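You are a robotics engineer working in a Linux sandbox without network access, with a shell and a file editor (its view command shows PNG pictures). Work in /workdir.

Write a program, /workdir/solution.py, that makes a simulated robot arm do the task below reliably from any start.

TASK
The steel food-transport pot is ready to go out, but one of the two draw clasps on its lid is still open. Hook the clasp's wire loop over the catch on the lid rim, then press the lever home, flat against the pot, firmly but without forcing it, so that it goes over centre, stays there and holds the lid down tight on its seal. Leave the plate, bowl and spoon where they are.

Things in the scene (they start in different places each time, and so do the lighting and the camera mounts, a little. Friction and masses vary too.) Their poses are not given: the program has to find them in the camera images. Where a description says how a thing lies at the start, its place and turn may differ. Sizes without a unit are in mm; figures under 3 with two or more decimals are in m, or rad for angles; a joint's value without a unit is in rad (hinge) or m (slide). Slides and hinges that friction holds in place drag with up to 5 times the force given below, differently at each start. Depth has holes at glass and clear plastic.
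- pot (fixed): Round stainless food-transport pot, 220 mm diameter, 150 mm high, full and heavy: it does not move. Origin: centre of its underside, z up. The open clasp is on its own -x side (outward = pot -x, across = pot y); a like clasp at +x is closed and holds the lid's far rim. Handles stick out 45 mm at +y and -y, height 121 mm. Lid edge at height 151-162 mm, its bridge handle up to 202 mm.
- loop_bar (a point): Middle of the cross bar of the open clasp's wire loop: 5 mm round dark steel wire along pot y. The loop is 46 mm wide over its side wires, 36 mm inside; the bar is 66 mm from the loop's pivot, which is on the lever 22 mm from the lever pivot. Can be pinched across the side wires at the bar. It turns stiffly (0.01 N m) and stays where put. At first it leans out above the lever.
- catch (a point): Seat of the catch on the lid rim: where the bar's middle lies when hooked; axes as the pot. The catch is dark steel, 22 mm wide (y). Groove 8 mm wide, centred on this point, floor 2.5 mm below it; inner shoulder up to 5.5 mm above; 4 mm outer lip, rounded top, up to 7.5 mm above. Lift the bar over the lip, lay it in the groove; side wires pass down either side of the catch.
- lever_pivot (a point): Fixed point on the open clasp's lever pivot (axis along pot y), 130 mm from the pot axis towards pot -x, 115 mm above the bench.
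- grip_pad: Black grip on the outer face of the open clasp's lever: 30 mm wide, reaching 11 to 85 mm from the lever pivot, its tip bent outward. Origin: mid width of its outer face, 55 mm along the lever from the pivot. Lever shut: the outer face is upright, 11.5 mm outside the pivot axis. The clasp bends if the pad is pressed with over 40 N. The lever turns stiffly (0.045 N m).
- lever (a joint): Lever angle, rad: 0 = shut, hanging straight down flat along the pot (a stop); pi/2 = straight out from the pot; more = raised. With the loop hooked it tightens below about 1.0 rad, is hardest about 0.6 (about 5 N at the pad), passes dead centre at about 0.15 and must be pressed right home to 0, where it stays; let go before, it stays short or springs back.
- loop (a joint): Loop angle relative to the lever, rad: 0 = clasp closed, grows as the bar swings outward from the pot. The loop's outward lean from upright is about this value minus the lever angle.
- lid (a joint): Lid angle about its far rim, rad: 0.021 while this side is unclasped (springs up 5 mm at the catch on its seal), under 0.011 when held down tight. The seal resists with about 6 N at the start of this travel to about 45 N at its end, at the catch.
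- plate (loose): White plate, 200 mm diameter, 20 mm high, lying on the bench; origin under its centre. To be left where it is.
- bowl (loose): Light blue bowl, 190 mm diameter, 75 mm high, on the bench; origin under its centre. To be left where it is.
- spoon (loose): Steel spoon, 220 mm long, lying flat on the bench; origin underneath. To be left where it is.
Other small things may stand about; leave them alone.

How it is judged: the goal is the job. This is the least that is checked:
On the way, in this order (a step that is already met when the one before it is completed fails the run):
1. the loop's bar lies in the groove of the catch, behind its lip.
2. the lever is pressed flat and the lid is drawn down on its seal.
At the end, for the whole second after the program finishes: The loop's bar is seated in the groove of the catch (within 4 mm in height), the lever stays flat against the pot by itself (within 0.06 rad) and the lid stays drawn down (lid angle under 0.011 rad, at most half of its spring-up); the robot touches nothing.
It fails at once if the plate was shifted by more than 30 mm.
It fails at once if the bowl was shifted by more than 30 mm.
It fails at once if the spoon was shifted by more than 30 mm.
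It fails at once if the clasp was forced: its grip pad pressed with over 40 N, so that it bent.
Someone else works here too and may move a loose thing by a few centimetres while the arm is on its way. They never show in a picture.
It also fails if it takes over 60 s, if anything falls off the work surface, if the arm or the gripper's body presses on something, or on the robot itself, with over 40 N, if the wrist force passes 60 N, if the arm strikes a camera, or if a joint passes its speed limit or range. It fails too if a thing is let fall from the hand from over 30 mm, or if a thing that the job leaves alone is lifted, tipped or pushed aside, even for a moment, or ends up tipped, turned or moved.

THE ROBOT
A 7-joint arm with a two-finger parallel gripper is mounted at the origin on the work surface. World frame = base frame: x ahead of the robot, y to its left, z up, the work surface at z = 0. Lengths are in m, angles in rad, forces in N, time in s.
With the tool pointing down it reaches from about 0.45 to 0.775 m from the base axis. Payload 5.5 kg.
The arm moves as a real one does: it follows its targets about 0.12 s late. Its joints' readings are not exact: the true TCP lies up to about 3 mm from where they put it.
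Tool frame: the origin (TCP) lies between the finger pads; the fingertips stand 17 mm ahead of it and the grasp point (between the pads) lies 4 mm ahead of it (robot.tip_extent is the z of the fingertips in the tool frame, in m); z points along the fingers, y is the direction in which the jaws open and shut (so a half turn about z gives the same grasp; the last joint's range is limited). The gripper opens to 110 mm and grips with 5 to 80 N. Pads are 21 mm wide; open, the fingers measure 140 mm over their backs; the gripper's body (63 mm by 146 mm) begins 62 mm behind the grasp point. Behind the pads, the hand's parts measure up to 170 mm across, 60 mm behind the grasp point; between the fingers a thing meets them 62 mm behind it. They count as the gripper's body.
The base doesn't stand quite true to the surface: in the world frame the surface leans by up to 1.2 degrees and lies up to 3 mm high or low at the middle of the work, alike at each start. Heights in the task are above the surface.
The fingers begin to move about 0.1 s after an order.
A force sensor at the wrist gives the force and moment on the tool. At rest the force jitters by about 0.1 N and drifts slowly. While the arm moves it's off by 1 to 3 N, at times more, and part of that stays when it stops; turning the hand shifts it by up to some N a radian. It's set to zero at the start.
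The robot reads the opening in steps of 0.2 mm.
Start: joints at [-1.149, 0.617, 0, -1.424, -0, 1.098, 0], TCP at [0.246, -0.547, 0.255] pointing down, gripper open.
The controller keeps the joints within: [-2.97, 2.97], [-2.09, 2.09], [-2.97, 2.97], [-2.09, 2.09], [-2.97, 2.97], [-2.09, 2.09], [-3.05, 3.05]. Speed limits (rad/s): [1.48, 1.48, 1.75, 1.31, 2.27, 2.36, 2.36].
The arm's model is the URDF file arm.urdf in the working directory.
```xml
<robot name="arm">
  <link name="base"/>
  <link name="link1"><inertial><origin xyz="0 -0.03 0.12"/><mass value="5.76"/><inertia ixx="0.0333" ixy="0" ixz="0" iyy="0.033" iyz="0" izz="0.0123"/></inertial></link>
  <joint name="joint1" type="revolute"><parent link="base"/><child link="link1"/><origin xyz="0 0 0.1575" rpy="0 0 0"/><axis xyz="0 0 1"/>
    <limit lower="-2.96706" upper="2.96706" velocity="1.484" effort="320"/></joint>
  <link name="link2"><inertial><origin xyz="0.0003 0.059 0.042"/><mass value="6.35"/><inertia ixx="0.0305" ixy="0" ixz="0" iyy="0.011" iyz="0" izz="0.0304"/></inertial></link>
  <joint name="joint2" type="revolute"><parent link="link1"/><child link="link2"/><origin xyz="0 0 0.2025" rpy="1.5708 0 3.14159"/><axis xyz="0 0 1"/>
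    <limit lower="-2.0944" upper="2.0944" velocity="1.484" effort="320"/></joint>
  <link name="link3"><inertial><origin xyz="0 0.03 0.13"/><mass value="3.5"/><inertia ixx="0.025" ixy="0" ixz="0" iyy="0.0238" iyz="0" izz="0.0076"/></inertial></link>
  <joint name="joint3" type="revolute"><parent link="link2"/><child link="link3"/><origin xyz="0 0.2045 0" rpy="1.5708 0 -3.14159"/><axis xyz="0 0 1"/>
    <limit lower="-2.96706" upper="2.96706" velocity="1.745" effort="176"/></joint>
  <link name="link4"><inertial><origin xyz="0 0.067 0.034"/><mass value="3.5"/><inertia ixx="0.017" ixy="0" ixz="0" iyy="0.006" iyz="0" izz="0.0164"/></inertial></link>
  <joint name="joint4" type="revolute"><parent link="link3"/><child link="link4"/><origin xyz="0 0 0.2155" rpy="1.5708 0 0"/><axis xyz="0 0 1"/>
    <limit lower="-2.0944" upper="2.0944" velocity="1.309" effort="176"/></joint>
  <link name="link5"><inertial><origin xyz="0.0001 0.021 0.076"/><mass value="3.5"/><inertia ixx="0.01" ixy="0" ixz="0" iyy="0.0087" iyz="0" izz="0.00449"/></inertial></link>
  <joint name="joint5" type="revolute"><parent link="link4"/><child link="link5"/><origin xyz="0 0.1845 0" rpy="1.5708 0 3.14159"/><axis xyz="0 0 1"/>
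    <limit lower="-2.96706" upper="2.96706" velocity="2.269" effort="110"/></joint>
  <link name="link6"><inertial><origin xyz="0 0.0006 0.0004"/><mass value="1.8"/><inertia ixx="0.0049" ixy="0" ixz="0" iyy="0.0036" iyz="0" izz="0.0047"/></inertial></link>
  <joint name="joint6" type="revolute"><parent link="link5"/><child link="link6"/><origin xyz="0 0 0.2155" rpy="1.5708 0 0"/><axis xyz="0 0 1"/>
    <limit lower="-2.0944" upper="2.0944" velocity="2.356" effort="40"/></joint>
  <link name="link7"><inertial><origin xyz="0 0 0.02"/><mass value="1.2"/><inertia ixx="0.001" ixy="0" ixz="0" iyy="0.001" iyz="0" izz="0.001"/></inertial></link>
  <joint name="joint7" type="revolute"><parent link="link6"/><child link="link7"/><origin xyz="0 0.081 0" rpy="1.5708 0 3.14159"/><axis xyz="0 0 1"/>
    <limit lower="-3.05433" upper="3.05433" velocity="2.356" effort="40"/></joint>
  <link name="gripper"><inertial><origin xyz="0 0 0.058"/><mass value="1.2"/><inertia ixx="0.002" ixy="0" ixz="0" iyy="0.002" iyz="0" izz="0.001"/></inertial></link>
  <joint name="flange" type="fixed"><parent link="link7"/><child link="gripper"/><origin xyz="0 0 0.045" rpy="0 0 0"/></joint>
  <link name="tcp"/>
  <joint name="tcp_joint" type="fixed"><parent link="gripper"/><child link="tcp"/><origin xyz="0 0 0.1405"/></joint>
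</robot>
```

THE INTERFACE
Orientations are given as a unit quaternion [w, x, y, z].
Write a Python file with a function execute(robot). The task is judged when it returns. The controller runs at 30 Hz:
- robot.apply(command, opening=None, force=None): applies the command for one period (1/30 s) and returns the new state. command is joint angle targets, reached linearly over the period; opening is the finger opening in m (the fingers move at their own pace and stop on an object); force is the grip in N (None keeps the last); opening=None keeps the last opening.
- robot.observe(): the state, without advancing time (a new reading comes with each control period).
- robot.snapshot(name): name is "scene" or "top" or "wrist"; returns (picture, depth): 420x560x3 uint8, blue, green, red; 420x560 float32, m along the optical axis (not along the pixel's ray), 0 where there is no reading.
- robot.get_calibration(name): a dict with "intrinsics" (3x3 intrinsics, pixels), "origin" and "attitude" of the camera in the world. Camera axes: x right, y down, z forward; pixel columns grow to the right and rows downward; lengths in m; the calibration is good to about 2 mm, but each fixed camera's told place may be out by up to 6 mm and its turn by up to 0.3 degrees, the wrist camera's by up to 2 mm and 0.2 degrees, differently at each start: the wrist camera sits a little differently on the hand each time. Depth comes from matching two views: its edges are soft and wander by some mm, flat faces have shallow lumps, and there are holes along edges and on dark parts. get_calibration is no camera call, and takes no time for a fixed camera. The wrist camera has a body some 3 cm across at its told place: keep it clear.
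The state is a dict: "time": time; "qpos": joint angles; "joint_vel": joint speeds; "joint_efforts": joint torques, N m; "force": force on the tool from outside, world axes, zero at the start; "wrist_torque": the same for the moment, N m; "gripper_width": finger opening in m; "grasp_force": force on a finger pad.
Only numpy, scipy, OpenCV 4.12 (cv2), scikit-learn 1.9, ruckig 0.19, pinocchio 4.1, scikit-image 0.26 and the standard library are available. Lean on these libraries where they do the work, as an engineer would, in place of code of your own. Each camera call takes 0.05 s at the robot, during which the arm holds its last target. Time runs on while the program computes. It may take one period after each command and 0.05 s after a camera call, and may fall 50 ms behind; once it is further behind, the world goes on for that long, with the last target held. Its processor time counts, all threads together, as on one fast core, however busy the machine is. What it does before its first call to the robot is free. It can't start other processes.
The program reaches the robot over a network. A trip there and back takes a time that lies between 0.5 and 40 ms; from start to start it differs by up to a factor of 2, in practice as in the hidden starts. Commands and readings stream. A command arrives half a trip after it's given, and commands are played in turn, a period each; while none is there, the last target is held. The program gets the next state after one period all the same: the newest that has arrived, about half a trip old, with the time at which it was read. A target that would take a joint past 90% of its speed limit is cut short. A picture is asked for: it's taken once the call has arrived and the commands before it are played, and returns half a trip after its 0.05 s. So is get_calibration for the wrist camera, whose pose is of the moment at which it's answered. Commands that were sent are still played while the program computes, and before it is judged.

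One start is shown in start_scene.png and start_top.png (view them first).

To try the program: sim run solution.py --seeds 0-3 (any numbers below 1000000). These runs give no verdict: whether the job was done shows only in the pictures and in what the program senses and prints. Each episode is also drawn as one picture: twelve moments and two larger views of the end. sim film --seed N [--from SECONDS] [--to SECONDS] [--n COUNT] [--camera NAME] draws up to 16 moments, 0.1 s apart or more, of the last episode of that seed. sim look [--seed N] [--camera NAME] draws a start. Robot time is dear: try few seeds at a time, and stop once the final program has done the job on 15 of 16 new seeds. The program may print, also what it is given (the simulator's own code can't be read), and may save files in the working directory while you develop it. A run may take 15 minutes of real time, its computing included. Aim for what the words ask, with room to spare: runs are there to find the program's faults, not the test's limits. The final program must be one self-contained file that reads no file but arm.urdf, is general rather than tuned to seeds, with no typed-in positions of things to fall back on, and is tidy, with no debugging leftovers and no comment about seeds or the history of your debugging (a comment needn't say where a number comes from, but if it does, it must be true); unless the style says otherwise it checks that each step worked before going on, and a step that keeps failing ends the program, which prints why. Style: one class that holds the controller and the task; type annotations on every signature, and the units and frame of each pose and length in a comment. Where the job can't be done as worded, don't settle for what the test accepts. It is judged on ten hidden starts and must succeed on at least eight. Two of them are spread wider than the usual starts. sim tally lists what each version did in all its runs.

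View /workdir/start_scene.png

View /workdir/start_top.png

```bash
cd /workdir; ls -la; sim --help; nproc; python -V
```

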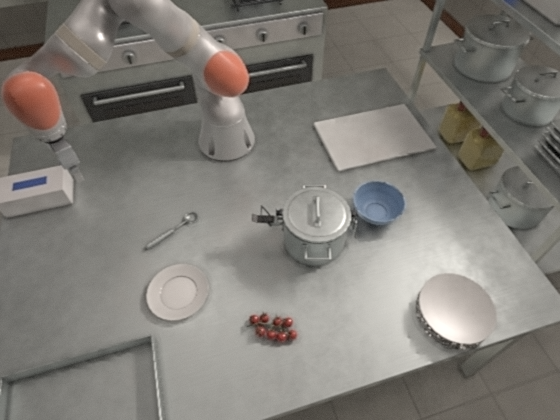

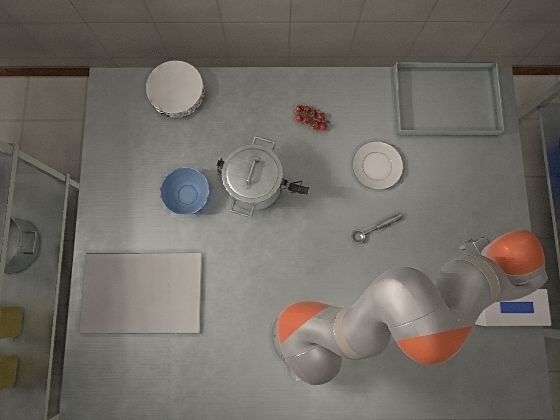

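```text
total 608
drwxr-xr-x  3 agent agent   4096 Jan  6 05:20 .
drwxr-xr-x 23 root  root    4096 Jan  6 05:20 ..
-rw-r--r--  1 agent agent   3287 Jan  1  1970 arm.urdf
drwxr-xr-x  2 agent agent   4096 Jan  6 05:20 pics
-rw-r--r--  1 agent agent 302083 Jan  1  1970 start_scene.png
-rw-r--r--  1 agent agent 301749 Jan  1  1970 start_top.png
usage: sim [-h] {run,look,film,tally} ...

positional arguments:
  {run,look,film,tally}

options:
  -h, --help            show this help message and exit
4
Python 3.13.15
```

```bash
cd /workdir; for c in run look film tally; do sim $c --help; done; for s in 1 2 3 4 5 6; do sim look --seed $s --camera top; done; sim look --seed 1 --camera wrist; ls pics
```

```text
usage: sim run [-h] [--seeds SEEDS] [--film] program

positional arguments:
  program

options:
  -h, --help     show this help message and exit
  --seeds SEEDS
  --film
usage: sim look [-h] [--seed SEED] [--camera CAMERA]

options:
  -h, --help       show this help message and exit
  --seed SEED
  --camera CAMERA
usage: sim film [-h] [--seed SEED] [--from START] [--to STOP] [--n N]
                [--camera CAMERA]

options:
  -h, --help       show this help message and exit
  --seed SEED
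  --from START
  --to STOP
  --n N
  --camera CAMERA
usage: sim tally [-h] [program]

positional arguments:
  program

options:
  -h, --help  show this help message and exit
picture: /workdir/pics/look_1.png
picture: /workdir/pics/look_2.png
picture: /workdir/pics/look_3.png
picture: /workdir/pics/look_4.png
picture: /workdir/pics/look_5.png
picture: /workdir/pics/look_6.png
picture: /workdir/pics/look_7.png
look_1.png
look_2.png
look_3.png
look_4.png
look_5.png
look_6.png
look_7.png
```

```bash
cd /workdir; python -c "
import cv2,numpy as np
im=[cv2.imread(f'pics/look_{i}.png') for i in range(1,8)]
print([i.shape for i in im])
cv2.imwrite('m.png',np.vstack([np.hstack(im[:3]),np.hstack(im[3:6])]))"
```

View /workdir/m.png

View /workdir/pics/look_7.png

```text
[(420, 560, 3), (420, 560, 3), (420, 560, 3), (420, 560, 3), (420, 560, 3), (420, 560, 3), (420, 560, 3)]
```

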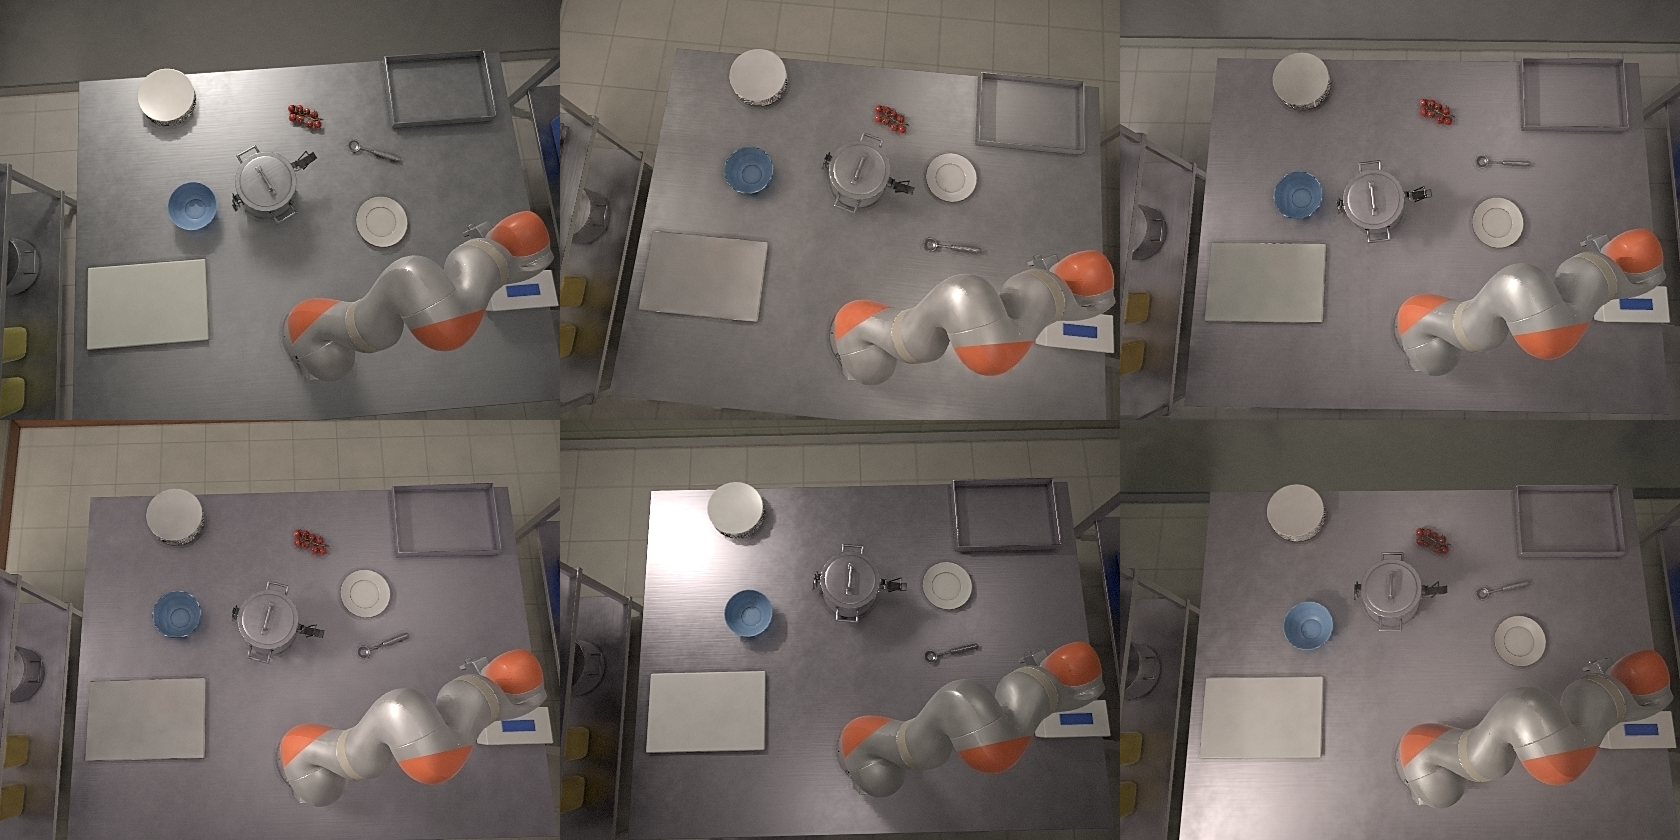

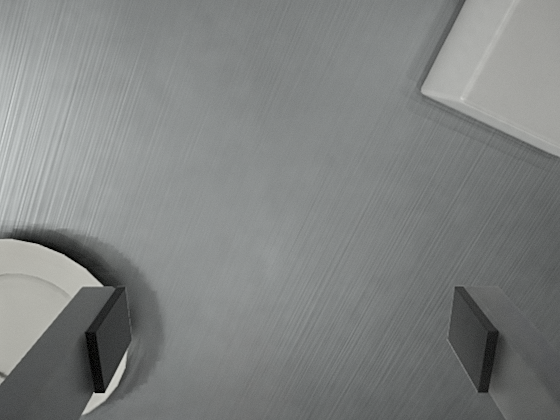

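```bash
cd /workdir; mkdir -p d; cat > p0.py <<'E'
import pickle,time,numpy as np
def execute(robot):
    d={}
    for n in ('top','scene','wrist'):
        d[n]=(robot.snapshot(n),robot.get_calibration(n)); print(n,d[n][1])
    d['s']=robot.observe(); print(d['s'],robot.tip_extent, [a for a in dir(robot) if a[0]!='_'])
    pickle.dump(d,open(f'd/p0_{time.time_ns()}.pkl','wb'))
E
sim run p0.py --seeds 1-2; ls d pics
```

```text
seed 1: ran (1.56 s)
  peaks (forces smoothed over 0.04 s; joint_speed as a share of its limit): {'wrist_N': 0.04, 'joint_speed': 0.0}
  printed:
    top {'intrinsics': array([[451.42436936,   0.        , 279.63566157],
           [  0.        , 451.42436936, 200.46425752],
           [  0.        ,   0.        ,   1.        ]]), 'origin': array([0.12390538, 0.09898738, 1.74991387]), 'attitude': array([ 0.08069062, -0.67465255,  0.72997155, -0.07398983])}
    scene {'intrinsics': array([[410.87198658,   0.        , 282.1210894 ],
           [  0.        , 410.87198658, 202.55248373],
           [  0.        ,   0.        ,   1.        ]]), 'origin': array([ 1.31191238, -0.18087027,  1.24516639]), 'attitude': array([-0.25998953,  0.76983309,  0.55334521, -0.18322538])}
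    wrist {'intrinsics': array([[460.41259466,   0.        , 280.97257332],
           [  0.        , 460.41259466, 207.87966408],
           [  0.        ,   0.        ,   1.        ]]), 'origin': array([ 0.285033  , -0.62262694,  0.37572004]), 'attitude': array([-0.03506773, -0.2066681 ,  0.96452612,  0.16046158])}
    {'time': 0.25, 'qpos': array([-1.14897767e+00,  6.17320161e-01, -4.30025949e-05, -1.42442120e+00,
            5.48642832e-06,  1.09825324e+00,  1.49122160e-05]), 'joint_vel': array([ 0.00065699,  0.00073066, -0.0014759 , -0.00065647, -0.00015107,
            0.00110433,  0.00042047]), 'joint_efforts': array([-6.19559409e-01, -5.98061725e+01, -9.01550516e-01,  2.49261329e+01,
           -7.37644424e-01, -9.38088030e-02,  4.78330531e-02]), 'force': array([-0.03331367,  0.00285583, -0.22887137]), 'wrist_torque': array([-0.00819206, -0.01364703,  0.00037735]), 'grasp_force': 0.0, 'gripper_width': 0.110514} 0.017 ['PlanningError', 'apply', 'get_calibration', 'observe', 'snapshot', 'tip_extent']
seed 2: ran (1.52 s)
  peaks (forces smoothed over 0.04 s; joint_speed as a share of its limit): {'wrist_N': 0.04, 'joint_speed': 0.0}
  printed:
    top {'intrinsics': array([[451.42436936,   0.        , 279.63566157],
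           [  0.        , 451.42436936, 200.46425752],
           [  0.        ,   0.        ,   1.        ]]), 'origin': array([0.12171972, 0.0703124 , 1.75068704]), 'attitude': array([-0.08621449,  0.7360766 , -0.6679996 ,  0.06734112])}
    scene {'intrinsics': array([[410.87198658,   0.        , 282.1210894 ],
           [  0.        , 410.87198658, 202.55248373],
           [  0.        ,   0.        ,   1.        ]]), 'origin': array([ 1.30030949, -0.17528512,  1.23929086]), 'attitude': array([-0.27296507,  0.76157034,  0.55913243, -0.1813053 ])}
    wrist {'intrinsics': array([[460.41259466,   0.        , 280.97257332],
           [  0.        , 460.41259466, 207.87966408],
           [  0.        ,   0.        ,   1.        ]]), 'origin': array([ 0.28503191, -0.62262564,  0.37572209]), 'attitude': array([-0.03506769, -0.20666803,  0.96452614,  0.16046154])}
    {'time': 0.2167, 'qpos': array([-1.14896801e+00,  6.17335922e-01,  6.00320796e-05, -1.42438514e+00,
            1.86235804e-06,  1.09830197e+00,  1.01750774e-05]), 'joint_vel': array([-6.00573176e-04, -9.66589946e-04, -1.16243470e-03, -1.30999597e-04,
            2.40765624e-07, -1.81613966e-04,  2.26394853e-04]), 'joint_efforts': array([-6.08124531e-01, -5.97321243e+01, -8.17112169e-01,  2.48847672e+01,
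           -7.13857592e-01, -5.01802991e-02,  5.86849836e-02]), 'force': array([-0.00951815,  0.10629549,  0.05023145]), 'wrist_torque': array([0.00216902, 0.00530343, 0.00873275]), 'grasp_force': 0.0, 'gripper_width': 0.110514} 0.017 ['PlanningError', 'apply', 'get_calibration', 'observe', 'snapshot', 'tip_extent']
2 run
d:
p0_1799212895213303401.pkl
p0_1799212895275197085.pkl

pics:
look_1.png
look_2.png
look_3.png
look_4.png
look_5.png
look_6.png
look_7.png
```

```bash
cd /workdir; cat > u.py <<'E'
import pickle,glob,numpy as np,cv2,pinocchio as pin
from scipy.spatial.transform import Rotation as Rot
np.set_printoptions(precision=4,suppress=True,linewidth=150)
def R_(c): return Rot.from_quat(c['attitude'],scalar_first=True).as_matrix()
def cloud(dep,c):
    K=c['intrinsics'];v,u=np.mgrid[:420,:560]
    p=np.stack([(u-K[0,2])/K[0,0]*dep,(v-K[1,2])/K[1,1]*dep,dep],-1)
    return p@R_(c).T+c['origin']
m=pin.buildModelFromUrdf('arm.urdf');dd=m.createData();fid=m.getFrameId('tcp')
def fk(q):
    pin.framesForwardKinematics(m,dd,np.array(q));return dd.oMf[fid].homogeneous.copy()
E
cat > a0.py <<'E'
from u import *
rows=[]
for f in sorted(glob.glob('d/p0*')):
    d=pickle.load(open(f,'rb'));r=[]
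    for n in ('top','scene','wrist'):
        (im,dep),c=d[n];P=cloud(dep,c)
        h=cv2.applyColorMap(np.clip((P[...,2]+.02)/.25*255,0,255).astype('u1'),cv2.COLORMAP_TURBO);h[dep==0]=0
        r.append(h)
    rows.append(np.hstack(r))
    T=fk(d['s']['qpos']);print(T);print(T[:3,:3].T@(c['origin']-T[:3,3]));print(T[:3,:3].T@R_(c))
cv2.imwrite('m.png',np.vstack(rows))
E
python a0.py
```

View /workdir/m.png

```text
[[-0.4095  0.9123  0.0007  0.2457]
 [ 0.9123  0.4095 -0.0014 -0.5474]
 [-0.0016  0.     -1.      0.2545]
 [ 0.      0.      0.      1.    ]]
[-0.0849  0.0051 -0.1211]
[[-0.0005  0.9455  0.3255]
 [-1.     -0.     -0.0015]
 [-0.0014 -0.3255  0.9455]]
[[-0.4094  0.9124  0.0006  0.2456]
 [ 0.9124  0.4094 -0.0015 -0.5474]
 [-0.0016 -0.     -1.      0.2545]
 [ 0.      0.      0.      1.    ]]
[-0.0849  0.0052 -0.1211]
[[-0.0006  0.9455  0.3255]
 [-1.     -0.0002 -0.0014]
 [-0.0013 -0.3255  0.9455]]
```

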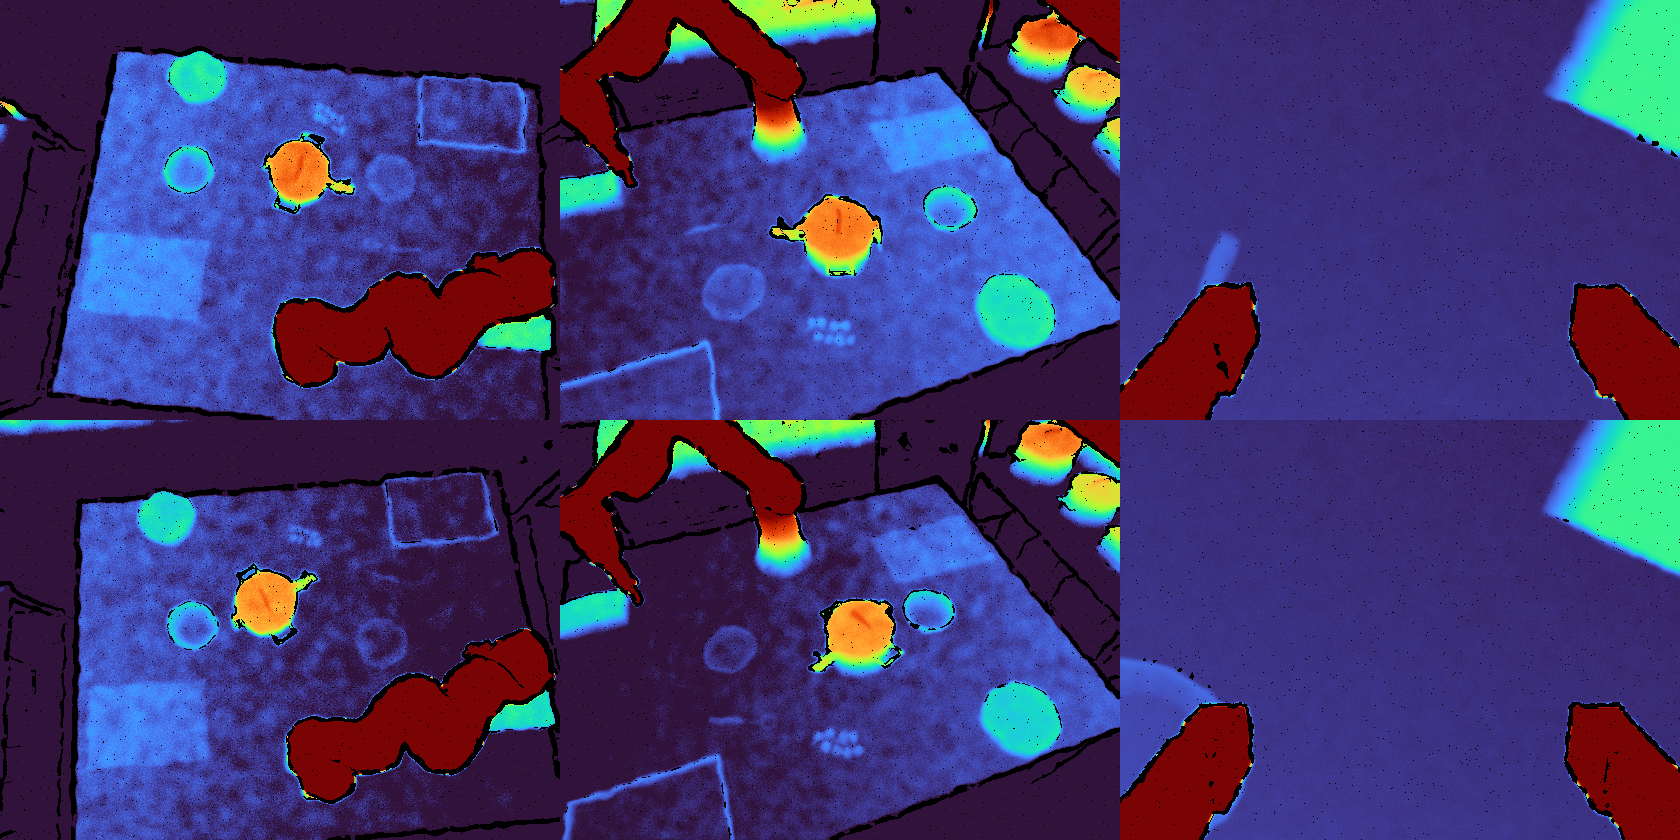

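```bash
cd /workdir; cat > base.py <<'E'
import pickle,time,numpy as np,cv2,pinocchio as pin
from scipy.spatial.transform import Rotation as Rot, Slerp
from scipy import ndimage, optimize
DT=1/30
VMAX=np.array([1.48,1.48,1.75,1.31,2.27,2.36,2.36]);QM=np.array([2.97,2.09,2.97,2.09,2.97,2.09,3.05])
class B:
    def __init__(s,robot):
        s.r=robot;s.m=pin.buildModelFromUrdf('arm.urdf');s.d=s.m.createData();s.f=s.m.getFrameId('tcp')
        if robot: s.s=robot.observe();s.q=np.array(s.s['qpos'])
    def fk(s,q):
        pin.framesForwardKinematics(s.m,s.d,q);return s.d.oMf[s.f].homogeneous.copy()
    def ik(s,T,q,n=100):
        q=q.copy()
        for i in range(n):
            C=s.fk(q);e=np.r_[T[:3,3]-C[:3,3],pin.log3(T[:3,:3]@C[:3,:3].T)]
            if np.abs(e).max()<1e-5: return q
            J=pin.computeFrameJacobian(s.m,s.d,q,s.f,pin.LOCAL_WORLD_ALIGNED)
            dq=J.T@np.linalg.solve(J@J.T+1e-5*np.eye(6),e);q+=dq*min(1,.2/np.abs(dq).max())
        raise RuntimeError('ik')
    def go(s,T,op=None):
        q=s.ik(T,s.q);assert (np.abs(q)<QM).all(),q
        n=int(max(.5,1.875*np.max(np.abs(q-s.q)/VMAX)/.7)/DT)+1;q0=s.q
        for t in np.arange(1,n+1)/n: s.s=s.r.apply(q0+(q-q0)*t**3*(10-15*t+6*t*t),op)
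        s.q=q
    def hold(s,t,op=None):
        for i in range(int(t/DT)): s.s=s.r.apply(s.q,op)
    def cloud(s,dep,c):
        K=c['intrinsics'];v,u=np.mgrid[:420,:560]
        p=np.stack([(u-K[0,2])/K[0,0]*dep,(v-K[1,2])/K[1,1]*dep,dep],-1)
        return p@Rot.from_quat(c['attitude'],scalar_first=True).as_matrix().T+c['origin']
    def coarse(s,dep,c):
        P=s.cloud(dep,c);z=P[...,2]
        m=(dep>0)&(z>.14)&(z<.21)&(np.hypot(P[...,0],P[...,1])>.25)&(np.hypot(P[...,0],P[...,1])<1.)
        m=ndimage.binary_opening(ndimage.binary_closing(m),iterations=5)
        l,n=ndimage.label(m);k=1+np.argmax(np.bincount(l.ravel())[1:]);c0=P[l==k][:,:2].mean(0)
        d=P[...,:2]-c0;r=np.linalg.norm(d,axis=-1)
        k=(dep>0)&(r>.168)&(r<.23)&(z>.085)&(z<.2)
        a=np.arctan2(d[k][:,1],d[k][:,0]);w=(np.cos(a[:,None]-a)>.99).sum(1);k2=np.cos(a-a[w.argmax()])>.96
        o=d[k][k2].mean(0);o/=np.linalg.norm(o)
        return c0,o
def frame(c,o):
    F=np.eye(4);F[:3,0]=[*o,0];F[:3,1]=[-o[1],o[0],0];F[:2,3]=c;return F
def tool(F,p,tilt=0,yaw=0,roll=0):
    T=np.eye(4);T[:3,:3]=Rot.from_euler('ZXY',[yaw,roll,tilt]).as_matrix()@np.diag([1.,-1,-1]);T[:3,3]=p;return F@T
E
cat base.py > p1.py; cat >> p1.py <<'E'
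def execute(robot):
    b=B(robot);d={'views':[]}
    for n in ('top','scene'): d[n]=(robot.snapshot(n),robot.get_calibration(n))
    c,o=b.coarse(d['top'][0][1],d['top'][1]);F=frame(c,o);d['F']=F;print(c,o)
    T=b.fk(b.q);T[2,3]+=.08;b.go(T)
    for p,t,y,r,op in [((.12,0,.33),0,0,0,.11),((.16,0,.23),.3,0,0,.07),((.19,0,.22),.8,0,0,.11),((.19,0,.26),.3,0,0,.11),((.17,.03,.24),0.,-1.57,0,.11),((.17,.08,.2),-.5,-1.57,0,.11),((.17,.03,.26),0.,-1.57,0,.11),((.18,0,.26),.3,0,0,.0),((.2,0,.22),.4,0,.7,.11),((.2,0,.22),.4,0,-.6,.11)]:
        try: b.go(tool(F,p,t,y,r),op)
        except Exception as e: print('skip',p,e);continue
        b.hold(.6)
        d['views'].append((robot.snapshot('wrist'),robot.get_calibration('wrist'),b.s));print(np.round(b.q,2),np.round(b.s['qpos']-b.q,4),b.s['force'].round(1))
    pickle.dump(d,open(f'd/p1_{c[0]:.3f}_{c[1]:.3f}.pkl','wb'))
E
sim run p1.py --seeds 1; cat > a1.py <<'E'
from u import *
import sys
d=pickle.load(open(sys.argv[1],'rb'));im=[v[0][0] for v in d['views']]
while len(im)%3: im.append(im[0]*0)
cv2.imwrite('m.png',np.vstack([np.hstack(im[i:i+3]) for i in range(0,len(im),3)]))
E
python a1.py d/p1_*
```

View /workdir/m.png

```text
seed 1: ran (9.64 s)
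  peaks (forces smoothed over 0.04 s; joint_speed as a share of its limit): {'wrist_N': 3.87, 'joint_speed': 0.69}
  printed:
    [0.55306929 0.14529893] [ 0.47875358 -0.87794932]
    skip (0.12, 0, 0.33) [ 0.20910461  0.58553627 -0.23026376 -1.28768842  0.13192522  1.2830026
      4.19166953]
    skip (0.16, 0, 0.23) [ 0.08854549  0.8377467  -0.33956709 -1.17787343  0.49393528  1.38174699
      3.89566571]
    skip (0.19, 0, 0.22) [-0.14125493  1.15414814 -0.30802471 -0.76412543  0.80711117  1.87713503
      3.84672171]
    skip (0.19, 0, 0.26) [ 0.04530075  0.85137685 -0.35281942 -1.07283533  0.48942955  1.47648274
      3.89077197]
    [-0.25  0.82  0.49 -1.2  -0.37  1.21 -0.27] [ 0.  0.  0. -0. -0. -0. -0.] [ 0.1  1.7 -0.1]
    skip (0.17, 0.08, 0.2) ik
    [-0.25  0.8   0.5  -1.18 -0.37  1.25 -0.27] [-0.  0. -0. -0. -0. -0. -0.] [ 0.3  1.8 -0.3]
    [-0.55  0.98  0.92 -1.1  -0.45  1.45 -1.86] [ 0.     -0.0001  0.     -0.      0.      0.      0.    ] [-1.5  1.7  0.1]
    [-1.02  1.15  1.2  -1.52 -0.36  0.77 -2.3 ] [ 0.  0. -0.  0.  0.  0.  0.] [-2.  1.  0.]
    skip (0.2, 0, 0.22) ik
seed 1 drawn, picture: /workdir/pics/film_3_1.png
1 run
```

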